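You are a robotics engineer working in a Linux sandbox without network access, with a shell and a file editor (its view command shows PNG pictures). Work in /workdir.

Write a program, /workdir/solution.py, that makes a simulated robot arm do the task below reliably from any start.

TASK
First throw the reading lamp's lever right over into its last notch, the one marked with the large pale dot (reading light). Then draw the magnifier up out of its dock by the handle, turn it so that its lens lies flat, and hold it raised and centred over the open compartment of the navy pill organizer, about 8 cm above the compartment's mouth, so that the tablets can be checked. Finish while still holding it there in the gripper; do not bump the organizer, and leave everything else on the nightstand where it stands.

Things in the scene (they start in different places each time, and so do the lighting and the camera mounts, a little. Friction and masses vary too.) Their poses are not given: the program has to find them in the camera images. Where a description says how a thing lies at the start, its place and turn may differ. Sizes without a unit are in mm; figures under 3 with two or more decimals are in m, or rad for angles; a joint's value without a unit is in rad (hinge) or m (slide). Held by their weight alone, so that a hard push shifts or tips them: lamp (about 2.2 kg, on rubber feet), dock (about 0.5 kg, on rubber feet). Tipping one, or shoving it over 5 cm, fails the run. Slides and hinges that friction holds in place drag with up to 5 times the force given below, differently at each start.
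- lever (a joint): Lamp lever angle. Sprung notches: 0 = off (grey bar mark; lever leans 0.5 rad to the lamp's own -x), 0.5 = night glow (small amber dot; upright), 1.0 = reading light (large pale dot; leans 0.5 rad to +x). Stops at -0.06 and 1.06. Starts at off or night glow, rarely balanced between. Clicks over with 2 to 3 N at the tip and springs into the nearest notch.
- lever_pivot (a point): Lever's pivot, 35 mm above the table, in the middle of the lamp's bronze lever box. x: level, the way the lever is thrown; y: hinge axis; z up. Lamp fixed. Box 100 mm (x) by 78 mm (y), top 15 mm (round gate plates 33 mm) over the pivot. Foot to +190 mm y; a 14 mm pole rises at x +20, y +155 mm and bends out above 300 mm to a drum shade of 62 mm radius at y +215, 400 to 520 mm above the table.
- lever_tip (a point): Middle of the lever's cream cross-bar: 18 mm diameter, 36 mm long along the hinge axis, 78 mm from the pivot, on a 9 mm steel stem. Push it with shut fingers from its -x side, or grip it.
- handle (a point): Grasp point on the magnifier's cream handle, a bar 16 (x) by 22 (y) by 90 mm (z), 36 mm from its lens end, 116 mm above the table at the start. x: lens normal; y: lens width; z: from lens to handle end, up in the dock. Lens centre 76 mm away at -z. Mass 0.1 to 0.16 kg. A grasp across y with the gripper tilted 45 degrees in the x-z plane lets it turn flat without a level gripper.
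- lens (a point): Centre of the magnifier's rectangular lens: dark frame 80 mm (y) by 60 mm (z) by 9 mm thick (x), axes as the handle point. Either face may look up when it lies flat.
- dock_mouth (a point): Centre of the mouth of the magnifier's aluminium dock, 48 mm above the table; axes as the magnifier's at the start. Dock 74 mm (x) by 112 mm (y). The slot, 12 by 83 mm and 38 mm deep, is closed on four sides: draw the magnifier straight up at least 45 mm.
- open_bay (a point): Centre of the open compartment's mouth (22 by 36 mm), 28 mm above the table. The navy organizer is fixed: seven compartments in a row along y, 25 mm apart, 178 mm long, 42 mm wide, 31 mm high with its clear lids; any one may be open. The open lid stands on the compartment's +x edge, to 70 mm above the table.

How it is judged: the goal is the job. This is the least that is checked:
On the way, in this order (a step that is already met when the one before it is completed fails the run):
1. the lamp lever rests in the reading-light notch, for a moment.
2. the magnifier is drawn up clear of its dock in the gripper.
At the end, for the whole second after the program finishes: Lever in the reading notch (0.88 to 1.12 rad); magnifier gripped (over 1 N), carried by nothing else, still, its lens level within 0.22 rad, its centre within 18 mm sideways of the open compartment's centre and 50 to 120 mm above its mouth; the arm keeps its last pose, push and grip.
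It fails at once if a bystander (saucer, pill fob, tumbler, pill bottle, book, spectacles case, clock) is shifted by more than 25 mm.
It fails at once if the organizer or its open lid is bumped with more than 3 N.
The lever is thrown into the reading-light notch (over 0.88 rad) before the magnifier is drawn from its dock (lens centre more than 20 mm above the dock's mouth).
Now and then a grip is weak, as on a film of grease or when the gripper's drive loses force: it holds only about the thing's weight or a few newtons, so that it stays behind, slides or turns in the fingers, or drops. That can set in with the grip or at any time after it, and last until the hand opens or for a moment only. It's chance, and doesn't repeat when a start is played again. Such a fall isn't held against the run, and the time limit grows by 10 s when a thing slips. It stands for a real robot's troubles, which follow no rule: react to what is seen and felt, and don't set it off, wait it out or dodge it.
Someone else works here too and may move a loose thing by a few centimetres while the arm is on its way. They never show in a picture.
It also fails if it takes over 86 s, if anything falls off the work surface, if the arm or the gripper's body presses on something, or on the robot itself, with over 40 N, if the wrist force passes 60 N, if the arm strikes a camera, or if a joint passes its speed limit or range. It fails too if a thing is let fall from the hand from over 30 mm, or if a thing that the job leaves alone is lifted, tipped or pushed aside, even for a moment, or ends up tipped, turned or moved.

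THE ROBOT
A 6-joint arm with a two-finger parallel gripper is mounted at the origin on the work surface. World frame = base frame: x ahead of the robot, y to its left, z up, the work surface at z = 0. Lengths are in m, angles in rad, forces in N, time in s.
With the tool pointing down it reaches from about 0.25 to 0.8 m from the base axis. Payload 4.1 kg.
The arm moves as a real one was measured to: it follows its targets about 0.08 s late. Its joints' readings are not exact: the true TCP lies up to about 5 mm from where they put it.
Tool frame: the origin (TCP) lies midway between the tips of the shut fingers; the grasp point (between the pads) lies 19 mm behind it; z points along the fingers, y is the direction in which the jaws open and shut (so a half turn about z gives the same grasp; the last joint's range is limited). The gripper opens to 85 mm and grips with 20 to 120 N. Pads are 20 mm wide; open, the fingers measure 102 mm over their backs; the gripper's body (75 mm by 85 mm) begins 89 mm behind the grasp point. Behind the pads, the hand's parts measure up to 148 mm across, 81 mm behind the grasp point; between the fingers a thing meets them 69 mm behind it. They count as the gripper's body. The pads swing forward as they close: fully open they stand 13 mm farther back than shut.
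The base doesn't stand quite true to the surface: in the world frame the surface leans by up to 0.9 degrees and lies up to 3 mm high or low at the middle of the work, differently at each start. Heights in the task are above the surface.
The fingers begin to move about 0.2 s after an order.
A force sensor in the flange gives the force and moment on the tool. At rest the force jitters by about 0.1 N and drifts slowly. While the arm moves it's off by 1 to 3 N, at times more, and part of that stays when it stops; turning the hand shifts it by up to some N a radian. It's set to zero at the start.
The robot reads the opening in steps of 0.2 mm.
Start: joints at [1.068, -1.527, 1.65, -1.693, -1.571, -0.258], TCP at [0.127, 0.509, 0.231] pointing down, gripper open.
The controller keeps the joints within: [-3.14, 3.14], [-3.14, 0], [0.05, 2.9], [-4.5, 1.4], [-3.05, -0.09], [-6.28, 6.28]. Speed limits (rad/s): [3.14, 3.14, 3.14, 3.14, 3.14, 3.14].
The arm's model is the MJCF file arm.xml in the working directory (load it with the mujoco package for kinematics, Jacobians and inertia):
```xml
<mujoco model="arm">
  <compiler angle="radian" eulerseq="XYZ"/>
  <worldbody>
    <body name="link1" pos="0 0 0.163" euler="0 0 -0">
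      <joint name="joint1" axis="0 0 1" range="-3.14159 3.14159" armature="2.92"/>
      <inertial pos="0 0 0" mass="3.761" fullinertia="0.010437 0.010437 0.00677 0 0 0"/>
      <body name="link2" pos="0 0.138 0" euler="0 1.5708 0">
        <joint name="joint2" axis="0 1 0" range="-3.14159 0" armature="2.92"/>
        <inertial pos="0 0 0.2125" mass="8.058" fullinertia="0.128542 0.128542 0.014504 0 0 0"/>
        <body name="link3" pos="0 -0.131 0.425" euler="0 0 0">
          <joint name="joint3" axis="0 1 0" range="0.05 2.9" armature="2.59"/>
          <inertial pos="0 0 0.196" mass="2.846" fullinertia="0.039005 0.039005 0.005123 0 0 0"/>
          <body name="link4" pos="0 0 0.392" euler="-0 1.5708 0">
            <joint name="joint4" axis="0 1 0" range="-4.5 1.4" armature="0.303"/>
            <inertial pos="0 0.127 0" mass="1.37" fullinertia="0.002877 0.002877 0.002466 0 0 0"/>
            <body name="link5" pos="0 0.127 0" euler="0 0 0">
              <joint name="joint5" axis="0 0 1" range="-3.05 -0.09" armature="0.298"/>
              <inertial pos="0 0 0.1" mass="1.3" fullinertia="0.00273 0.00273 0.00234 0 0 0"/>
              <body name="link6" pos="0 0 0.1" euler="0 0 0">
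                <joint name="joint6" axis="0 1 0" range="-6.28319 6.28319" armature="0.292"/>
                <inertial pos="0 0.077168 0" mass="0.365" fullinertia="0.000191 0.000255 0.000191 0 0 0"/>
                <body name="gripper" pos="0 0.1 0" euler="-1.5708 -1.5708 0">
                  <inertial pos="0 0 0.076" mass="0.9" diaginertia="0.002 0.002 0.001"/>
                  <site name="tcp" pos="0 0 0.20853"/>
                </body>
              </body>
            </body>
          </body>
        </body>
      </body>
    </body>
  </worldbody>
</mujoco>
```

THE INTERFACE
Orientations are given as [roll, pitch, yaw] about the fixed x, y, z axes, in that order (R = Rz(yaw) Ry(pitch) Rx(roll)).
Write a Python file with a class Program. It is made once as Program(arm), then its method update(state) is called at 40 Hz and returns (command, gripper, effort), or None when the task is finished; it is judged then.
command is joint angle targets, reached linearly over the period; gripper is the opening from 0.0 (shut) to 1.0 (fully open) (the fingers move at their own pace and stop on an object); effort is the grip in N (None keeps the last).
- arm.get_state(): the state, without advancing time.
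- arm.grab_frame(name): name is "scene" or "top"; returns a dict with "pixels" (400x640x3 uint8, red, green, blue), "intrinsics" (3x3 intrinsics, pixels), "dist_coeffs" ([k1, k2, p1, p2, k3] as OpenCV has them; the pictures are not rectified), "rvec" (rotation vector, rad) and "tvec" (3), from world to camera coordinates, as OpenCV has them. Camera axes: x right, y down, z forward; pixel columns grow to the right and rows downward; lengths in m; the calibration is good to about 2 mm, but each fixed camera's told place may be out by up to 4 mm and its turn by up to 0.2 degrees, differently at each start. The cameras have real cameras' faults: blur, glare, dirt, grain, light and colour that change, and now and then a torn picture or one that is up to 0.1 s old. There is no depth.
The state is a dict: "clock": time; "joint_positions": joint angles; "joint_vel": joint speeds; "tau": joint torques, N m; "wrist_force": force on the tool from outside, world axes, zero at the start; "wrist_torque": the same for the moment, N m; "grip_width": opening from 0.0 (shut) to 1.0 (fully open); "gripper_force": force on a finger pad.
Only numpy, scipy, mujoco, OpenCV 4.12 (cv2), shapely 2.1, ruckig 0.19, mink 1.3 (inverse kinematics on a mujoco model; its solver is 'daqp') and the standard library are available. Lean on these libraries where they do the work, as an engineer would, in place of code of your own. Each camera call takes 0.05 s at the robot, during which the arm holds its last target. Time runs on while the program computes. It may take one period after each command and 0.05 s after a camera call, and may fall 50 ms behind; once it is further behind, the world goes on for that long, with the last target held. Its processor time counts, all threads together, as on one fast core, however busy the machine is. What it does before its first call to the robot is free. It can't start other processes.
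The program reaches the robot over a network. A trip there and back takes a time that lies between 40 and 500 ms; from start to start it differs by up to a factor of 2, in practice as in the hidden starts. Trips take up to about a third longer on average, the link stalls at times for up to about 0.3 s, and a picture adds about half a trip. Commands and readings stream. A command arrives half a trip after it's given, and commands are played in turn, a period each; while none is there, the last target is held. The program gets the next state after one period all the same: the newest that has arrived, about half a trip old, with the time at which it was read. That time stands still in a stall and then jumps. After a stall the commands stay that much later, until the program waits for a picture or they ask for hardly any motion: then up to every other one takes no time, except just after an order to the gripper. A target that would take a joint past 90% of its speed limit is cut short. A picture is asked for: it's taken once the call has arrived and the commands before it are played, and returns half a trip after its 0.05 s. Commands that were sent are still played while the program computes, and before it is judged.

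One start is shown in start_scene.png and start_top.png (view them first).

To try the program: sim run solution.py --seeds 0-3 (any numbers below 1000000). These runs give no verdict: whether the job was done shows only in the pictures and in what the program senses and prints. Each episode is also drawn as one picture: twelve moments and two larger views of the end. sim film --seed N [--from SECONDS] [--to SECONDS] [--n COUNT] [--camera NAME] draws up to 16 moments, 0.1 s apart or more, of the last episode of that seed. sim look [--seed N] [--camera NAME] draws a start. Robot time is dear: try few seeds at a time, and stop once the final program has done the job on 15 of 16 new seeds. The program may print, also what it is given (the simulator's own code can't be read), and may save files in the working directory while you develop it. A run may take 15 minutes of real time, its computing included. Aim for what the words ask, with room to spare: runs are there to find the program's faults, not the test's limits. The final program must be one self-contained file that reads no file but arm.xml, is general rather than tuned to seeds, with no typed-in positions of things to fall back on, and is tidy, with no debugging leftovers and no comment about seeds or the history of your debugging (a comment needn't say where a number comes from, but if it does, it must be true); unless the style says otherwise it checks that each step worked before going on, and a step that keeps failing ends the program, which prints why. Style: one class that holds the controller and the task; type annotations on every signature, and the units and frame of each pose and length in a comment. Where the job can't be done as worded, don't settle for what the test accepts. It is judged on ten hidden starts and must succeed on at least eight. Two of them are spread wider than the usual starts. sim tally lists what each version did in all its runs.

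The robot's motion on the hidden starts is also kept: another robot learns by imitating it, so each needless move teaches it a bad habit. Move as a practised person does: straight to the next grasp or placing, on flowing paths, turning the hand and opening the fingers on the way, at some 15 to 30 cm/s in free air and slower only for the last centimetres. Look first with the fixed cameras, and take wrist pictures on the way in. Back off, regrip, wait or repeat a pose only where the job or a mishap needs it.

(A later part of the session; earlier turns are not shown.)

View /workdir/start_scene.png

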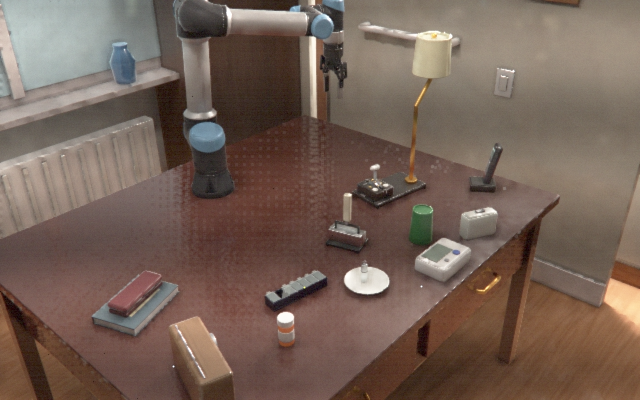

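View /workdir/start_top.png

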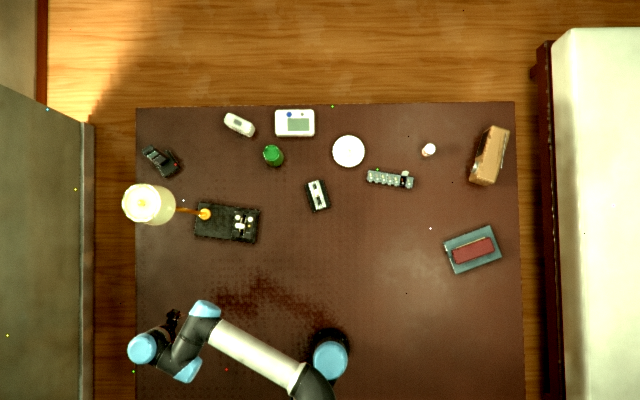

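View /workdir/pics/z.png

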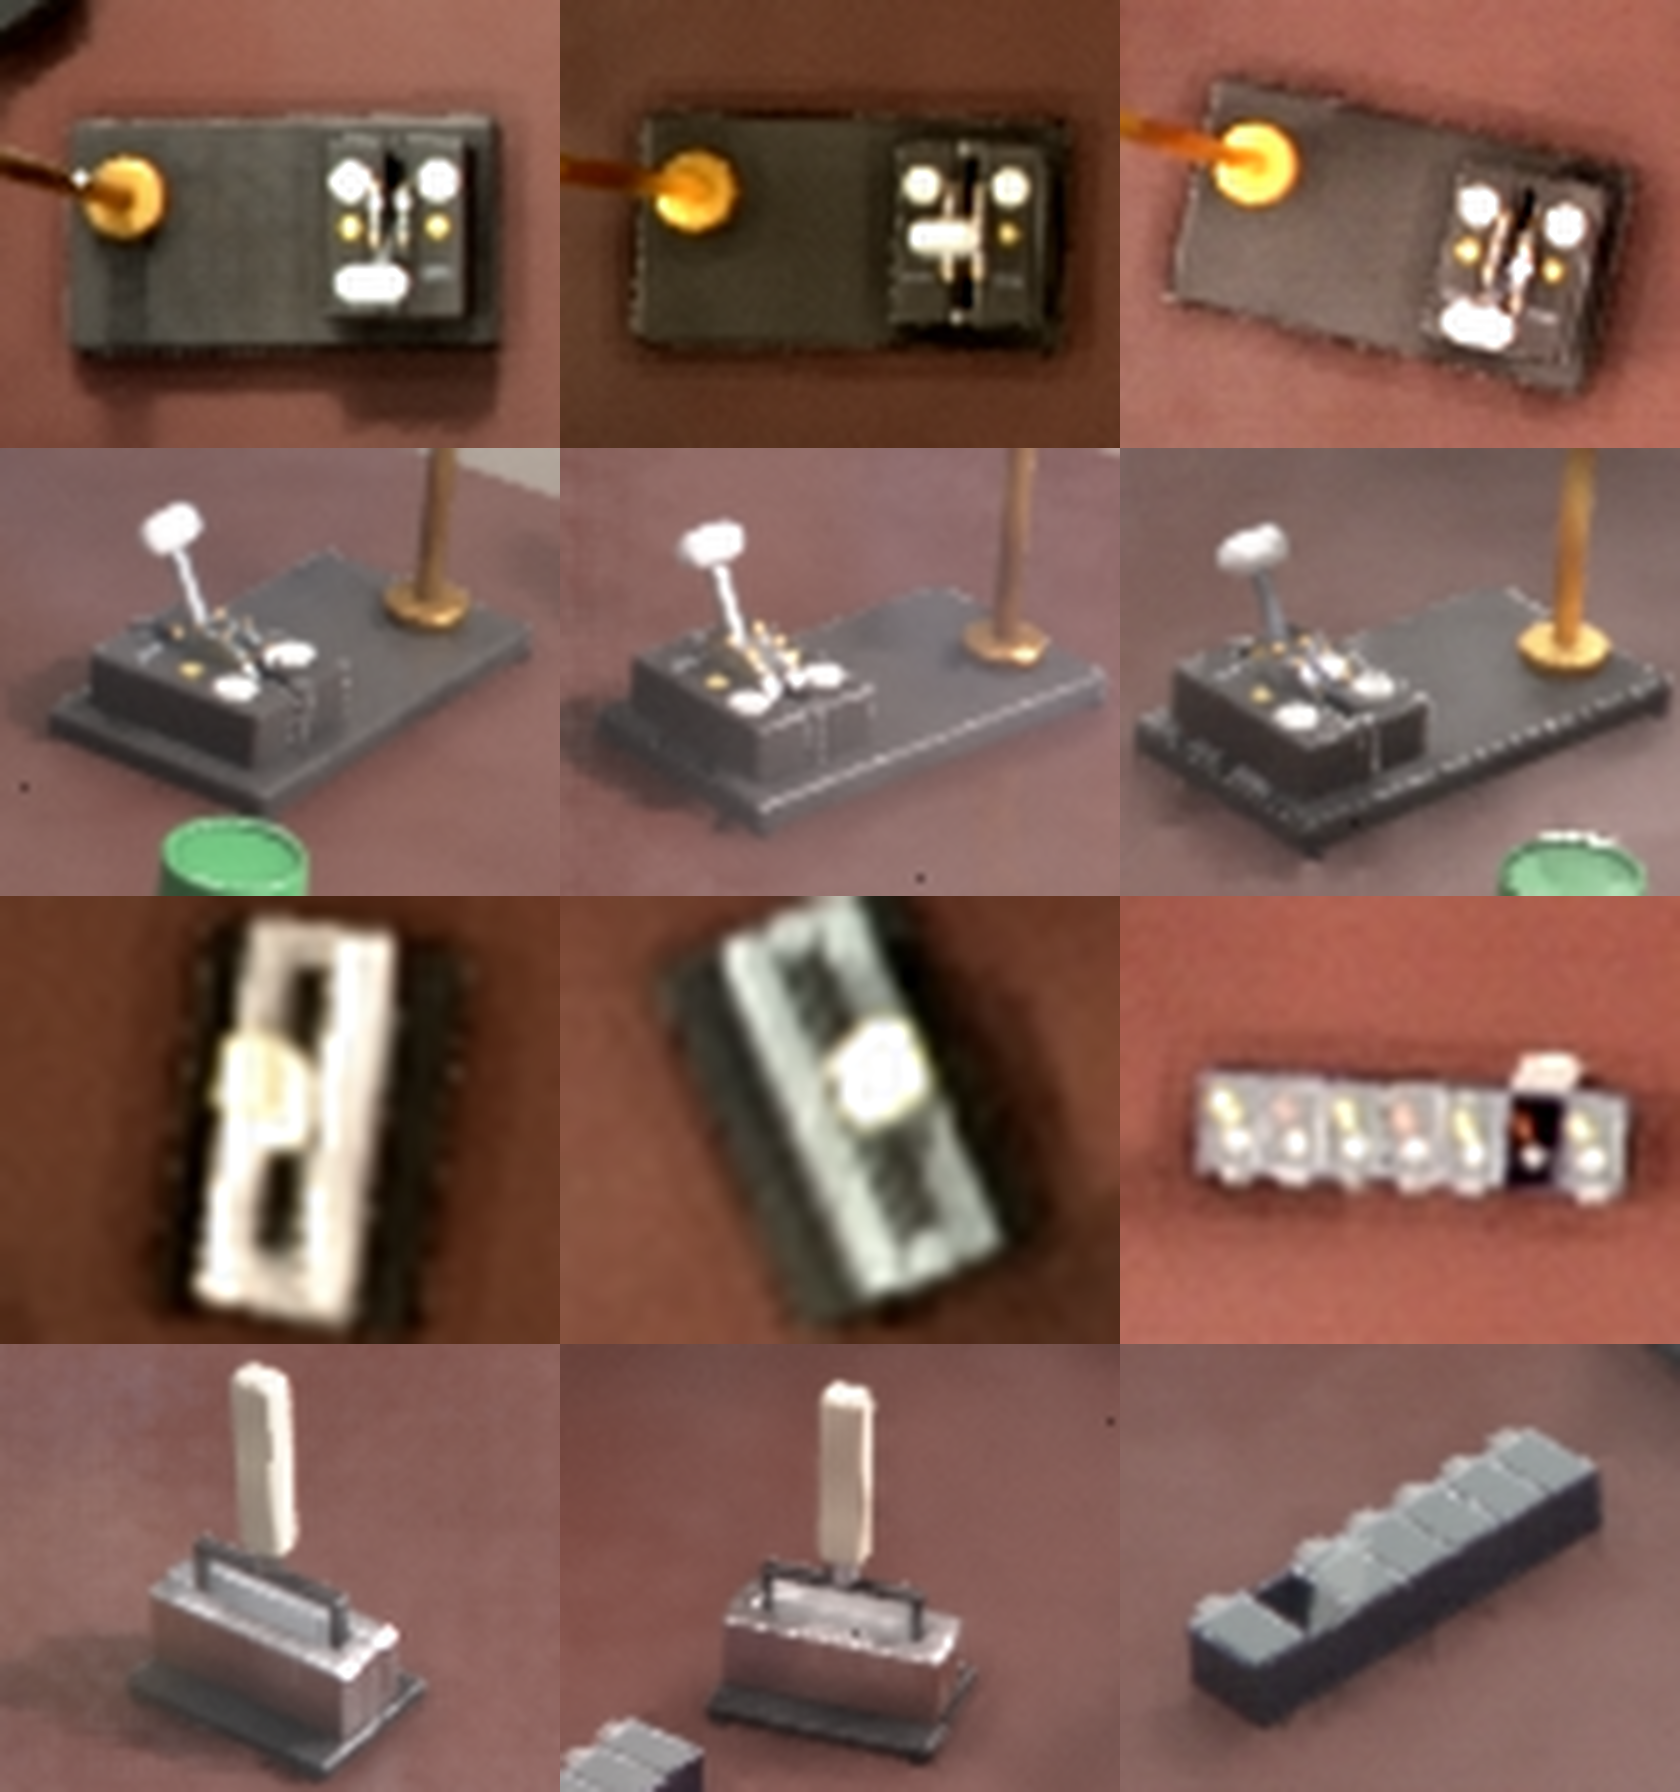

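```bash
cd /workdir/dev; cat > vis.py <<'E'
from __future__ import annotations
from typing import Any, Callable, Sequence
import cv2, numpy as np
from scipy.spatial.transform import Rotation
Array = np.ndarray
Patch = tuple[str, Array, Array | None]
View = dict[str, Any]
Shape = Callable[[Array], list[Patch]]

SUPERSAMPLE = 3
PAINT = {"table": (135, 80, 72), "bronze": (70, 65, 55), "brass": (235, 170, 60), "pole": (160, 100, 40),
         "pale": (250, 250, 245), "cream": (250, 245, 230), "steel": (190, 185, 175), "rubber": (50, 45, 40),
         "alu": (210, 205, 200), "frame": (50, 48, 45), "navy": (45, 45, 65), "lids": (165, 170, 170),
         "bay": (40, 35, 45), "flap": (200, 180, 170), "slot": (25,22,20), "glass": (170,165,160), "neck": (150,140,130)}

def pose(xyz=(0,0,0), rotvec=(0,0,0)):
    T = np.eye(4); T[:3,:3] = cv2.Rodrigues(np.asarray(rotvec,float))[0]; T[:3,3] = xyz
    return T

def box(paint, x, y, z):
    corners = np.array([(a,b,c) for a in x for b in y for c in z], float)/1000
    faces=[]
    for axis in range(3):
        for side, edge in ((-1.0, corners[:,axis].min()), (1.0, corners[:,axis].max())):
            faces.append((f"{paint} {axis}", corners[corners[:,axis]==edge], side*np.eye(3)[axis]))
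    return faces

def rod(paint, start, end, radius, axis=2):
    a=np.linspace(0,2*np.pi,12,endpoint=False)
    ring=np.roll(np.c_[np.cos(a),np.sin(a),0*a],axis-2,axis=1)*radius
    return [(paint,np.vstack([ring+start,ring+end])/1000,None)]

def placed(patches,T):
    R,t=T[:3,:3],T[:3,3]
    return [(n,p@R.T+t,None if v is None else R@v) for n,p,v in patches]

def standing(p): return pose(p[:3],(0,0,p[3]))

def mk_lamp(w=65,y0=-55,y1=190,h=16,dx=30,dy=25,dr=10,pr=22,ph=22):
    return (box("bronze",(-w,w),(y0,y1),(2,h))+rod("brass",(20,155,h),(20,155,ph),pr)+rod("pole",(20,155,ph),(20,155,300),7)
      +box("bronze box",(-50,50),(-39,39),(h,50))+box("slot",(-48,48),(-5,5),(49.9,50))
      +sum((rod("pale",(dx,s*dy,50),(dx,s*dy,51),dr)+rod("brass dot",(0,s*dy,50),(0,s*dy,51),5.5)+box("steel gate",(-20,20),(s*8-1.5,s*8+1.5),(58,64)) for s in (-1,1)),[]))
LAMP=mk_lamp()
LEVER=rod("steel",(0,0,20),(0,0,72),4.5)+rod("cream",(0,-18,78),(0,18,78),9,1)
def lamp_shape(p):
    T=standing(p)
    return placed(LAMP,T)+placed(LEVER,T@pose((0,0,.035),(0,p[4]-.5,0)))
def mk_mag(b=5):
    return (box("frame",(-4.5,4.5),(-40,40),(-106,-106+b))+box("frame",(-4.5,4.5),(-40,-40+b),(-106,-46))+box("frame",(-4.5,4.5),(40-b,40),(-106,-46))
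      +box("frame",(-4.5,4.5),(-40,40),(-46-b,-46))+box("cream",(-8,8),(-11,11),(-36,54)))
MAGNIFIER=mk_mag()
def mk_dock(h=9,bx=19,by=54,b=5):
    return (box("rubber",(-37,37),(-56,56),(1,h))+box("alu",(-bx,bx),(-by,by),(h,48))
      +box("frame",(-4.5,4.5),(-40,-40+b),(48,70))+box("frame",(-4.5,4.5),(40-b,40),(48,70))+box("frame",(-4.5,4.5),(-40,40),(70-b,70))+box("cream",(-8,8),(-11,11),(80,170)))
DOCK=mk_dock()
def dock_shape(p): return placed(DOCK,standing(p))
ORG=box("navy",(-21,21),(-89,89),(0,28))+box("lids",(-21,20),(-87,87),(28,31))
def organizer_shape(p):
    y=p[4]*1000
    return placed(ORG+box("bay",(-20,19),(y-12,y+12),(30.9,31))+box("flap",(21,23),(y-11,y+11),(31,70)),standing(p))

def make_view(frames):
    f=frames[0]; R=cv2.Rodrigues(np.asarray(f["rvec"],float))[0]; t=np.asarray(f["tvec"],float).ravel()
    image=np.median([np.asarray(g["pixels"]) for g in frames],axis=0).astype(np.float32)
    return dict(image=image,R=R,t=t,K=np.asarray(f["intrinsics"],float),dist=np.asarray(f["dist_coeffs"],float),eye=-R.T@t,clear=np.ones(image.shape[:2],np.uint8))

def project(view,P):
    c=P@view["R"].T+view["t"]; x,y=c[:,0]/c[:,2],c[:,1]/c[:,2]
    k1,k2,p1,p2,k3=view["dist"]; r=x*x+y*y; g=1+r*(k1+r*(k2+r*k3)); K=view["K"]
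    return np.stack([(x*g+2*p1*x*y+p2*(r+2*x*x))*K[0,0]+K[0,2],(y*g+p1*(r+2*y*y)+2*p2*x*y)*K[1,1]+K[1,2]],1)

def outlines(view,patches):
    seen=[(n,p) for n,p,v in patches if v is None or v@(view["eye"]-p[0])>0]
    uv=project(view,np.vstack([p for _,p in seen]))
    return list(zip([n for n,_ in seen],np.split(uv,np.cumsum([len(p) for _,p in seen])[:-1])))

def rasterize(polys,origin,size,labels):
    canvas=np.zeros((size[1]*SUPERSAMPLE,size[0]*SUPERSAMPLE),np.uint8)
    for n,uv in polys:
        pts=((uv-origin+0.5)*(SUPERSAMPLE*16)-8).astype(np.int32)
        cv2.fillConvexPoly(canvas,cv2.convexHull(pts),labels[n],cv2.LINE_8,4)
    return canvas

def shade(canvas,table):
    im=np.take(table.astype(np.float32),canvas,axis=0)
    h,w=canvas.shape
    im=cv2.resize(im,(w//SUPERSAMPLE,h//SUPERSAMPLE),interpolation=cv2.INTER_AREA)
    return cv2.GaussianBlur(im,(5,5),0.7)

def compare(view,shape,p,shift,steps,dbg=None):
    """returns (score, H, g)"""
    patches=shape(p); names=list(dict.fromkeys(n for n,_,_ in patches)); labels={n:i+1 for i,n in enumerate(names)}
    polys=outlines(view,patches)
    uv=np.vstack([q for n,q in polys if n!="pole"])+shift
    lo=np.maximum(np.floor(uv.min(0)).astype(int)-6,0); hi=np.minimum(np.ceil(uv.max(0)).astype(int)+7,view["image"].shape[1::-1])
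    n=len(steps)+2; none=(0.0,np.zeros((n,n)),np.zeros(n))
    if (hi-lo).min()<10: return none
    win=np.s_[lo[1]:hi[1],lo[0]:hi[0]]
    canvas=rasterize(polys,lo-shift,hi-lo,labels)
    used=np.unique(canvas)
    cover=shade(canvas,np.eye(len(names)+1)[:,used])
    if cover.ndim<3: return none
    keep=(cv2.dilate((cover[...,0]<0.7).astype(np.uint8),np.ones((9,9),np.uint8))&view["clear"][win])>0
    if keep.sum()<60: return none
    v,u=np.nonzero(keep); u=(u-u.mean())/30; v=(v-v.mean())/30
    seen=cv2.GaussianBlur(view["image"][win],(3,3),0.5)[keep].astype(float)
    plain=np.c_[np.ones_like(u),u,v]
    A=np.c_[plain,cover[keep][:,1:]]
    w=np.ones(len(A))
    for _ in range(3):
        Aw=A*w[:,None]; N=Aw.T@A+0.05*np.eye(A.shape[1]); c=np.linalg.solve(N,Aw.T@seen)
        r=seen-A@c; e=(r*r).sum(1); scale=4*np.median(e)+30; w=1/(1+e/scale)
    r0=seen-plain@np.linalg.lstsq(plain,seen,rcond=None)[0]
    score=float(np.mean(np.log1p((r0*r0).sum(1)/scale)-np.log1p(e/scale)))
    table=np.zeros((len(names)+1,3)); table[used[1:]]=c[3:]
    model=shade(canvas,table)
    if dbg is not None:
        m=np.zeros_like(model); m[keep]=A@c; dbg.append((view["image"][win],m))
    if not len(steps): return score,none[1],none[2]
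    cols=[]
    for i,s in enumerate(steps):
        if s==0: cols.append(np.zeros_like(seen)); continue
        d=np.eye(len(p))[i]*s
        a,b=(shade(rasterize(outlines(view,shape(p+k*d)),lo-shift,hi-lo,labels),table)[keep] for k in (1,-1))
        cols.append((a-b)/(2*s))
    gy,gx=np.gradient(model,axis=(0,1)); cols+=[-gx[keep],-gy[keep]]
    J=np.stack(cols,-1).reshape(len(A),-1); Aw=A*w[:,None]
    J=(J-A@np.linalg.solve(Aw.T@A+0.05*np.eye(A.shape[1]),Aw.T@J)).reshape(-1,n)
    Jw=J*(np.repeat(w,3)/(4*scale))[:,None]
    return score,Jw.T@J,Jw.T@r.ravel()

def fit(views,shape,start,steps,sigma,rounds=6,shift0=None,ssig=1.2):
    n=len(start); x0=np.r_[start,np.zeros(2*len(views)) if shift0 is None else np.ravel(shift0)]; x=x0.copy()
    prior=1/np.r_[sigma,np.full(2*len(views),ssig)]**2
    limit=np.r_[3*np.where(np.array(steps)>0,steps,1),np.full(2*len(views),1.5)]
    for _ in range(rounds):
        H=np.diag(prior); g=prior*(x0-x); scores=[]
        for k,view in enumerate(views):
            idx=np.r_[:n,n+2*k,n+2*k+1]
            s,h,b=compare(view,shape,x[:n],x[idx[n:]],steps); H[np.ix_(idx,idx)]+=h; g[idx]+=b; scores.append(s)
        d=np.linalg.solve(H,g); big=np.abs(d/limit).max(); x+=d/max(1,big)
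        if big<0.04: break
    return x[:n],np.array(scores),x[n:].reshape(-1,2)

CELL=0.005
def features(rgb):
    rgb=rgb.astype(np.float32)
    return [np.sqrt(rgb[...,1]+rgb[...,2]+20),cv2.GaussianBlur((rgb[...,0]-rgb[...,1])/(rgb[...,0]+rgb[...,1]+40),(5,5),0.8)]
def template(patches,margin=3):
    pts=np.vstack([p for _,p,_ in patches])[:,:2]/CELL
    lo=np.floor(pts.min(0)).astype(int)-margin; hi=np.ceil(pts.max(0)).astype(int)+margin+1
    names=list(dict.fromkeys(n for n,_,_ in patches)); labels={n:i+1 for i,n in enumerate(names)}
    canvas=rasterize([(n,p[:,:2]/CELL) for n,p,v in patches if v is None or v[2]>0.5],lo,hi-lo,labels)
    return features(shade(canvas,np.array([PAINT["table"]]+[PAINT[n.split()[0]] for n in names]))),lo

def search(view,patches,height,turn,count,centre=(0.5,0.0),half=(0.36,0.62)):
    temps,lo=template(patches)
    xs=np.arange(-half[0],half[0],CELL); ys=np.arange(-half[1],half[1],CELL)
    X,Y=np.meshgrid(xs+centre[0],ys+centre[1])
    uv=project(view,np.c_[X.ravel(),Y.ravel(),np.full(X.size,height)]).astype(np.float32).reshape(*X.shape,2)
    maps=features(cv2.remap(cv2.GaussianBlur(view["image"],(3,3),0.5),uv,None,cv2.INTER_LINEAR,borderMode=cv2.BORDER_REPLICATE))
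    found=[]; corners=np.array([(0,0),(len(xs),0),(0,len(ys)),(len(xs),len(ys))])
    for yaw in np.arange(-turn/2,turn/2-1e-6,np.pi/18):
        R=pose(rotvec=(0,0,yaw))[:2,:2]; c=corners@R; o=c.min(0); size=np.ceil(c.max(0)-o).astype(int)
        M=np.c_[R,R@o]
        sc=sum(w*cv2.matchTemplate(cv2.warpAffine(m,M,tuple(size),flags=cv2.INTER_LINEAR|cv2.WARP_INVERSE_MAP,borderValue=float(m.mean())),t,cv2.TM_CCOEFF_NORMED) for w,m,t in zip((.6,.4),maps,temps))
        for _ in range(count):
            _,best,_,at=cv2.minMaxLoc(sc); cv2.circle(sc,at,8,-1,-1)
            found.append((best,*((M@np.r_[at-lo,1])*CELL+(X[0,0],Y[0,0])),yaw))
    picks=[]
    for f in sorted(found,reverse=True):
        if all(np.hypot(f[1]-g[1],f[2]-g[2])>0.04 for g in picks): picks.append(f)
    return np.array(picks[:count])
E
cat > t1.py <<'E'
from common import *
from vis import *
import time,sys
cv2.setNumThreads(1)
res={}
for s in range(16):
    d=load(s); V=[make_view(d[n][:2]) for n in ('top','scene')]
    for name,pt,h,turn in (('lamp',lamp_shape(np.array([0,0,0,0,.25])),.03,2*np.pi),('dock',DOCK,.05,np.pi),('org',ORG,.03,np.pi)):
        t=time.process_time(); c=search(V[0],pt,h,turn,3); print(s,name,np.round(c,2).tolist(),round(time.process_time()-t,2)); res[s,name]=c
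pickle.dump(res,open('coarse.pkl','wb'))
E
OMP_NUM_THREADS=1 python t1.py
```

```text
0 lamp [[0.59, 0.63, 0.24, -0.35], [0.43, 0.16, 0.5, -1.22], [0.38, 0.75, -0.5, -0.17]] 0.18
0 dock [[0.84, 0.66, 0.05, -1.57], [0.76, 0.83, 0.38, -0.35], [0.69, 0.51, -0.57, -0.17]] 0.07
0 org [[0.81, 0.48, -0.12, 0.17], [0.77, 0.52, 0.07, 0.35], [0.72, 0.85, 0.13, -0.17]] 0.06
1 lamp [[0.63, 0.55, 0.4, -0.0], [0.43, 0.58, -0.23, 2.44], [0.42, 0.15, 0.48, 2.27]] 0.12
1 dock [[0.88, 0.58, -0.24, 1.4], [0.71, 0.16, 0.48, 0.17], [0.7, 0.45, -0.03, 0.17]] 0.06
1 org [[0.73, 0.84, 0.14, -0.17], [0.72, 0.46, -0.05, 0.17], [0.71, 0.72, -0.59, 1.22]] 0.06
2 lamp [[0.65, 0.56, 0.45, 0.17], [0.4, 0.17, 0.49, -1.05], [0.4, 0.54, 0.6, -2.97]] 0.14
2 dock [[0.92, 0.46, -0.2, 1.4], [0.74, 0.17, 0.47, -0.17], [0.73, 0.59, 0.06, 0.17]] 0.05
2 org [[0.86, 0.59, 0.03, 0.17], [0.81, 0.5, -0.54, 0.35], [0.69, 0.84, 0.11, -0.17]] 0.05
3 lamp [[0.69, 0.44, 0.33, 0.17], [0.43, 0.16, 0.49, -1.05], [0.43, 0.8, -0.41, 0.35]] 0.14
3 dock [[0.91, 0.63, 0.16, -1.4], [0.8, 0.4, -0.18, 0.0], [0.7, 0.16, 0.47, -0.35]] 0.06
3 org [[0.84, 0.4, -0.21, 0.0], [0.74, 0.44, -0.5, 0.52], [0.74, 0.84, 0.12, -0.17]] 0.07
4 lamp [[0.71, 0.46, 0.31, -0.0], [0.44, 0.15, 0.49, -2.27], [0.43, 0.78, -0.44, 0.35]] 0.15
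4 dock [[0.92, 0.58, 0.16, 1.4], [0.75, 0.59, -0.35, 0.17], [0.74, 0.48, -0.55, 0.17]] 0.06
4 org [[0.86, 0.59, -0.31, 0.17], [0.76, 0.84, 0.12, -0.17], [0.76, 0.47, -0.51, 0.17]] 0.06
5 lamp [[0.44, 0.65, 0.28, -0.17], [0.42, 0.52, 0.07, 2.09], [0.42, 0.76, -0.47, 0.87]] 0.17
5 dock [[0.86, 0.51, 0.06, 1.22], [0.74, 0.48, -0.21, 0.0], [0.7, 0.16, 0.48, 0.17]] 0.08
5 org [[0.81, 0.48, -0.24, 0.0], [0.71, 0.84, 0.13, -0.17], [0.71, 0.45, -0.55, -0.17]] 0.08
6 lamp [[0.53, 0.54, 0.23, -0.0], [0.4, 0.78, -0.39, 2.09], [0.4, 0.84, 0.37, 0.7]] 0.18
6 dock [[0.88, 0.41, -0.23, -1.4], [0.77, 0.83, 0.38, -0.35], [0.76, 0.64, 0.03, -0.35]] 0.08
6 org [[0.81, 0.65, 0.06, -0.35], [0.77, 0.84, 0.12, -0.17], [0.69, 0.84, 0.4, -0.52]] 0.08
7 lamp [[0.53, 0.48, 0.35, 0.35], [0.44, 0.16, 0.5, -1.05], [0.42, 0.86, 0.35, 0.87]] 0.18
7 dock [[0.91, 0.57, -0.27, 1.4], [0.71, 0.16, 0.48, 0.17], [0.67, 0.49, -0.49, 0.17]] 0.08
7 org [[0.75, 0.5, -0.53, 0.35], [0.73, 0.7, -0.08, -0.17], [0.65, 0.59, -0.28, 1.4]] 0.08
8 lamp [[0.67, 0.6, 0.29, -0.0], [0.43, 0.75, -0.44, 0.17], [0.41, 0.15, 0.48, -1.05]] 0.18
8 dock [[0.94, 0.66, 0.08, 1.22], [0.82, 0.8, 0.36, -0.7], [0.79, 0.54, -0.31, -0.17]] 0.08
8 org [[0.83, 0.54, -0.35, -0.17], [0.73, 0.84, 0.12, -0.17], [0.72, 0.82, 0.38, -0.7]] 0.08
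9 lamp [[0.48, 0.5, 0.36, 0.35], [0.43, 0.53, -0.2, 2.44], [0.38, 0.85, -0.5, -0.7]] 0.18
9 dock [[0.87, 0.52, -0.21, -1.4], [0.69, 0.38, -0.5, -0.35], [0.68, 0.16, 0.47, 0.17]] 0.08
9 org [[0.76, 0.37, -0.53, -0.35], [0.71, 0.55, 0.17, 0.35], [0.67, 0.72, -0.6, 1.4]] 0.09
10 lamp [[0.59, 0.5, 0.29, -0.17], [0.43, 0.16, 0.49, -1.22], [0.42, 0.85, 0.37, 0.87]] 0.18
10 dock [[0.93, 0.49, -0.05, 1.4], [0.79, 0.51, -0.24, 0.0], [0.74, 0.84, 0.38, -0.35]] 0.08
10 org [[0.8, 0.52, -0.27, 0.0], [0.75, 0.84, 0.13, -0.17], [0.7, 0.52, -0.23, 0.0]] 0.09
11 lamp [[0.46, 0.42, 0.42, -0.17], [0.41, 0.8, -0.48, -0.52], [0.41, 0.86, 0.3, -0.17]] 0.18
11 dock [[0.92, 0.57, -0.02, -1.22], [0.67, 0.83, 0.14, -0.17], [0.67, 0.16, 0.46, -0.35]] 0.08
11 org [[0.74, 0.84, 0.12, -0.17], [0.71, 0.45, -0.54, 0.52], [0.7, 0.57, -0.21, 0.17]] 0.08
12 lamp [[0.51, 0.37, 0.33, -0.17], [0.41, 0.54, -0.29, 1.05], [0.4, 0.16, 0.47, 2.44]] 0.17
12 dock [[0.87, 0.54, -0.29, -1.4], [0.71, 0.17, 0.47, -0.17], [0.7, 0.46, -0.56, -0.35]] 0.08
12 org [[0.78, 0.59, 0.14, 0.0], [0.73, 0.84, 0.14, 0.17], [0.7, 0.16, -0.07, -0.17]] 0.08
13 lamp [[0.48, 0.63, 0.31, -0.17], [0.43, 0.15, 0.49, -2.09], [0.4, 0.78, -0.44, 1.57]] 0.18
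13 dock [[0.85, 0.6, 0.07, -1.22], [0.71, 0.56, -0.21, -0.35], [0.71, 0.16, 0.48, 0.17]] 0.08
13 org [[0.78, 0.57, -0.19, -0.35], [0.78, 0.49, -0.54, -0.17], [0.68, 0.85, 0.13, -0.17]] 0.08
14 lamp [[0.56, 0.55, 0.34, -0.0], [0.43, 0.55, -0.14, 2.97], [0.41, 0.15, 0.48, 2.27]] 0.16
14 dock [[0.9, 0.56, -0.15, -1.22], [0.72, 0.16, 0.48, 0.17], [0.69, 0.54, 0.09, 0.0]] 0.07
14 org [[0.74, 0.84, 0.13, -0.17], [0.73, 0.54, 0.06, 0.0], [0.66, 0.41, -0.55, 0.17]] 0.07
15 lamp [[0.43, 0.59, 0.38, -0.0], [0.43, 0.51, -0.35, 1.22], [0.4, 0.72, -0.37, 0.7]] 0.15
15 dock [[0.82, 0.5, -0.35, -1.22], [0.69, 0.16, 0.49, 0.17], [0.66, 0.84, 0.15, -0.17]] 0.06
15 org [[0.77, 0.5, -0.53, 0.35], [0.72, 0.84, 0.13, 0.17], [0.7, 0.6, 0.14, 0.0]] 0.07
```

```bash
cd /workdir/dev; cat > t2.py <<'E'
from common import *
from vis import *
import time,sys
cv2.setNumThreads(1)
res=pickle.load(open('coarse.pkl','rb')); out={}; tiles=[]
S=[.002,.002,.002,.03]; SG=[.05,.05,.003,1]
for s in range(16):
    d=load(s); V=[make_view(d[n][:2]) for n in ('top','scene')]; row=[]
    for name in ('lamp','dock','org'):
        t=time.process_time(); R=[]
        for c in res[s,name]:
            p=np.r_[c[1:3],0,c[3]]
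            if name=='dock': sh=dock_shape; R.append(fit(V,sh,p,S,SG))
            elif name=='lamp':
                sh=lamp_shape
                p=max((np.r_[p,a] for a in (0,.5,1)),key=lambda q:sum(compare(v,sh,q,np.zeros(2),[])[0] for v in V))
                R.append(fit(V,sh,p,S+[.04],SG+[1]))
            else:
                sh=organizer_shape
                p=max((np.r_[p,a*.025] for a in range(-3,4)),key=lambda q:compare(V[0],sh,q,np.zeros(2),[])[0])
                R.append(fit(V,sh,p,S+[0],SG+[1]))
        b=max(R,key=lambda r:r[1].sum()); out[s,name]=b
        print(s,name,b[0],b[2].ravel().round(1),[r[1].round(2).tolist() for r in R],round(time.process_time()-t,2))
        for v,sf in zip(V,b[2]):
            dbg=[]; compare(v,sh,b[0],sf,[],dbg); a=np.hstack(dbg[0]); k=min(300/a.shape[1],200/a.shape[0]); a=cv2.resize(a,None,fx=k,fy=k,interpolation=cv2.INTER_CUBIC)
            z=np.zeros((201,301,3)); z[:a.shape[0],:a.shape[1]]=a; row.append(z)
    tiles.append(np.hstack(row))
save('f0',np.vstack(tiles[:8])); save('f1',np.vstack(tiles[8:]))
pickle.dump(out,open('fine.pkl','wb'))
E
OMP_NUM_THREADS=1 python t2.py
```

View /workdir/pics/f0.png

```text
0 lamp [ 0.1661  0.501  -0.0013 -1.2336  0.447 ] [0.6 1.3 0.1 0. ] [[0.36, 0.12], [0.69, 0.16], [0.36, 0.26]] 1.03
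0 dock [ 0.6626  0.044   0.0011 -1.5361] [-0.1 -0.2  0.5 -1.7] [[2.6, 0.56], [2.52, 0.21], [0.91, 0.09]] 0.45
0 org [ 0.478  -0.1243  0.0023  0.2449  0.    ] [ 0.3 -0.4 -0.9 -2. ] [[1.33, 1.31], [0.37, 0.03], [0.5, 0.33]] 0.42
1 lamp [ 0.5555  0.3981  0.001  -0.017   0.0882] [ 0.4  0.3 -0.6  1.6] [[0.35, 0.65], [0.21, 0.16], [0.21, 0.13]] 1.03
1 dock [ 0.1561  0.48   -0.0015  0.1301] [-0.1  0.4 -0.2  0.1] [[1.22, 0.3], [1.51, 0.58], [0.59, 0.62]] 0.67
1 org [ 0.4571 -0.0579 -0.0017  0.2165 -0.05  ] [-1.4  0.2  0.3  0.6] [[0.4, 0.37], [0.69, 1.14], [0.24, 0.14]] 0.53
2 lamp [ 0.1716  0.4907  0.0008 -1.0265  0.5031] [ 0.1  1.3 -0.8 -0. ] [[0.36, 0.66], [0.46, 0.75], [0.21, 0.2]] 0.97
2 dock [ 0.4587 -0.1984  0.002   1.3524] [ 0.6  0.2 -1.2  0.6] [[1.91, 1.06], [0.88, 0.79], [1.18, 1.07]] 0.49
2 org [ 0.5962  0.0278  0.0026  0.2131 -0.025 ] [-0.1  0.2 -0.7 -0.9] [[1.58, 1.98], [0.54, 0.19], [0.27, 0.12]] 0.56
3 lamp [ 0.1641  0.4944  0.0013 -1.0236  0.9622] [ 1.4  1.  -1.4 -1.6] [[0.32, 0.63], [0.56, 0.4], [0.43, 0.26]] 1.05
3 dock [ 0.6266  0.1616  0.0007 -1.354 ] [0.  0.1 0.  1.1] [[1.98, 0.71], [1.53, 0.97], [0.84, 0.13]] 0.49
3 org [ 0.4067 -0.2114  0.001  -0.0392 -0.05  ] [-0.9  0.7  0.3  1.2] [[1.52, 1.98], [0.64, 0.29], [0.47, 0.2]] 0.56
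4 lamp [ 0.1516  0.4898 -0.0012 -2.2569 -0.0181] [0.7 1.  0.1 1.4] [[0.44, 0.45], [0.78, 0.24], [0.51, 0.34]] 1.05
4 dock [0.5734 0.1621 0.0021 1.4485] [ 0.4 -0.1  0.5 -0.6] [[2.31, 0.76], [1.46, 1.14], [0.78, 0.16]] 0.53
4 org [ 0.5878 -0.3117  0.0011  0.1933  0.025 ] [-0.3  0.2  1.2 -1.5] [[1.51, 1.88], [0.43, 0.15], [0.53, 0.34]] 0.57
5 lamp [ 0.6517  0.2786  0.001  -0.2113  0.0152] [ 0.6 -0.8 -1.1  0.3] [[0.36, 0.39], [0.1, 0.09], [0.37, 0.24]] 1.07
5 dock [0.514  0.0585 0.0008 1.1705] [-1.2 -0.1 -0.5  0.5] [[1.48, 0.49], [0.68, 0.48], [0.97, 0.05]] 0.48
5 org [ 0.4802 -0.2436 -0.0017 -0.0313  0.05  ] [-1.   0.6 -1.8  0.9] [[0.7, 1.08], [0.37, 0.31], [0.82, 0.36]] 0.57
6 lamp [ 0.537   0.2347  0.0001 -0.0549  0.5722] [-0.   0.5  0.3 -1.1] [[0.32, 0.53], [0.3, 0.2], [0.49, 0.16]] 1.07
6 dock [ 0.4034 -0.2248  0.0021 -1.4096] [ 0.4 -0.9  1.3  0.3] [[1.86, 0.72], [1.93, 0.26], [0.97, 0.33]] 0.5
6 org [ 0.6499  0.0656  0.0006 -0.3374  0.05  ] [ 1.1 -0.3  0.9  0.5] [[0.98, 0.75], [0.42, 0.1], [1.32, 0.11]] 0.37
7 lamp [0.8557 0.3459 0.0005 0.863  0.9772] [-0.6  0.3  1.4  0.6] [[0.38, 0.55], [0.62, 0.35], [1.26, 0.31]] 0.69
7 dock [ 0.5631 -0.2712  0.002   1.3263] [ 0.7 -0.3  0.6  1. ] [[2.0, 0.83], [0.45, 0.19], [0.95, 0.12]] 0.34
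7 org [ 0.6991 -0.0773  0.0034 -0.246   0.    ] [-0.5  1.5  0.2 -1.1] [[0.62, 0.18], [1.32, 0.84], [0.37, 0.16]] 0.42
8 lamp [ 0.6015  0.2883 -0.0014 -0.0209  0.5279] [-0.2  0.2  1.2  1.5] [[0.48, 0.39], [0.62, 0.13], [0.56, 0.19]] 0.78
8 dock [ 0.6559  0.0781 -0.0007  1.2191] [0.1 0.8 0.5 2.5] [[2.12, 0.88], [2.29, 0.38], [1.44, 0.81]] 0.34
8 org [ 0.5418 -0.3443  0.0011 -0.218  -0.05  ] [-0.5  2.   0.1  1.6] [[1.42, 2.07], [0.35, 0.44], [1.73, 0.21]] 0.34
9 lamp [0.5024 0.3625 0.0003 0.3911 0.0782] [ 1.5 -1.1 -1.4 -0.3] [[0.25, 0.71], [0.17, 0.22], [0.1, 0.23]] 1.05
9 dock [ 0.5221 -0.2056  0.0043 -1.4711] [ 0.8 -0.2 -1.2  0.9] [[1.2, 0.94], [0.59, 0.43], [0.61, 0.24]] 0.46
9 org [ 0.5486  0.1669  0.0011  0.2669 -0.025 ] [ 0.8  0.8 -1.9 -0.7] [[0.58, 0.35], [0.66, 1.01], [0.17, 0.1]] 0.4
10 lamp [ 0.5031  0.2896  0.003  -0.2143  0.0486] [ 0.6 -0.6  1.4  0.5] [[0.38, 0.62], [0.69, 0.28], [0.66, 0.31]] 0.98
10 dock [ 0.4866 -0.0441  0.0027  1.3347] [0.7 0.  0.9 1.6] [[1.89, 0.77], [1.29, 0.87], [1.97, 0.29]] 0.51
10 org [ 0.5215 -0.2724 -0.0007 -0.0251 -0.05  ] [-0.5  1.1  1.1 -0.4] [[1.23, 1.96], [0.53, 0.28], [0.84, 0.92]] 0.46
11 lamp [ 0.4259  0.4155 -0.0013 -0.091  -0.0244] [ 0.7 -1.5  0.9  2.5] [[0.22, 0.62], [0.11, 0.64], [0.26, 0.33]] 0.98
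11 dock [ 0.5689 -0.0236  0.0006 -1.1634] [-0.5 -0.2  1.1  1.6] [[1.24, 0.89], [0.41, 0.38], [0.73, 0.48]] 0.49
11 org [ 0.569  -0.2133  0.0002  0.1142 -0.025 ] [-0.4  0.7 -0.7  0.7] [[0.5, 0.18], [0.47, 0.66], [0.59, 1.77]] 0.6
12 lamp [ 0.3699  0.3239  0.001  -0.1643  0.0475] [-0.4 -0.3  0.1  1.7] [[0.34, 0.42], [0.55, 0.17], [0.14, 0.42]] 1.08
12 dock [ 0.5384 -0.2933 -0.0002 -1.3882] [-0.8  0.6 -0.6  1.4] [[1.86, 0.81], [1.16, 0.57], [0.87, 0.46]] 0.53
12 org [ 0.5894  0.1291 -0.0012  0.0017 -0.05  ] [-0.5  0.9 -0.1  1. ] [[0.56, 0.76], [0.4, 0.46], [0.05, 0.11]] 0.41
13 lamp [ 0.781  -0.4349 -0.0002  1.624   0.4762] [-0.1  1.2 -0.4  1.1] [[0.26, 0.4], [0.7, 0.09], [0.46, 0.36]] 0.88
13 dock [ 0.6019  0.0618  0.0006 -1.2011] [-1.2  0.7 -0.2  0.4] [[1.26, 0.69], [0.51, 1.0], [0.81, 0.21]] 0.36
13 org [ 0.5731 -0.1906  0.0017 -0.2924  0.05  ] [-0.8  0.7 -0.8  0.5] [[0.6, 1.84], [0.55, 0.34], [0.27, 0.19]] 0.42
14 lamp [0.5517 0.3426 0.001  0.0775 0.0251] [ 0.9 -1.7  1.3  1. ] [[0.35, 0.6], [0.13, 0.27], [0.22, 0.02]] 0.8
14 dock [ 0.564  -0.1511  0.0007 -1.1484] [-1.5  0.2  1.  -0.7] [[1.4, 0.69], [0.76, 0.03], [0.85, 0.26]] 0.35
14 org [ 0.542   0.0543  0.0018 -0.0039 -0.025 ] [ 0.2  0.8 -0.1  0.3] [[0.36, 0.16], [0.67, 1.17], [0.58, 0.37]] 0.5
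15 lamp [ 0.7263 -0.3696 -0.0001  0.7488  0.0572] [ 0.1  1.  -0.7 -0.4] [[0.31, 0.68], [0.5, 0.19], [0.55, 0.53]] 0.86
15 dock [ 0.5045 -0.3516 -0.0017 -1.286 ] [-1.3  0.3  0.6  1.9] [[1.31, 0.62], [1.37, 0.11], [0.36, 0.21]] 0.31
15 org [ 0.6045  0.1379 -0.0018 -0.0396 -0.075 ] [ 0.   2.   0.1 -0.2] [[0.5, 0.15], [0.29, 0.22], [0.49, 1.79]] 0.38
```

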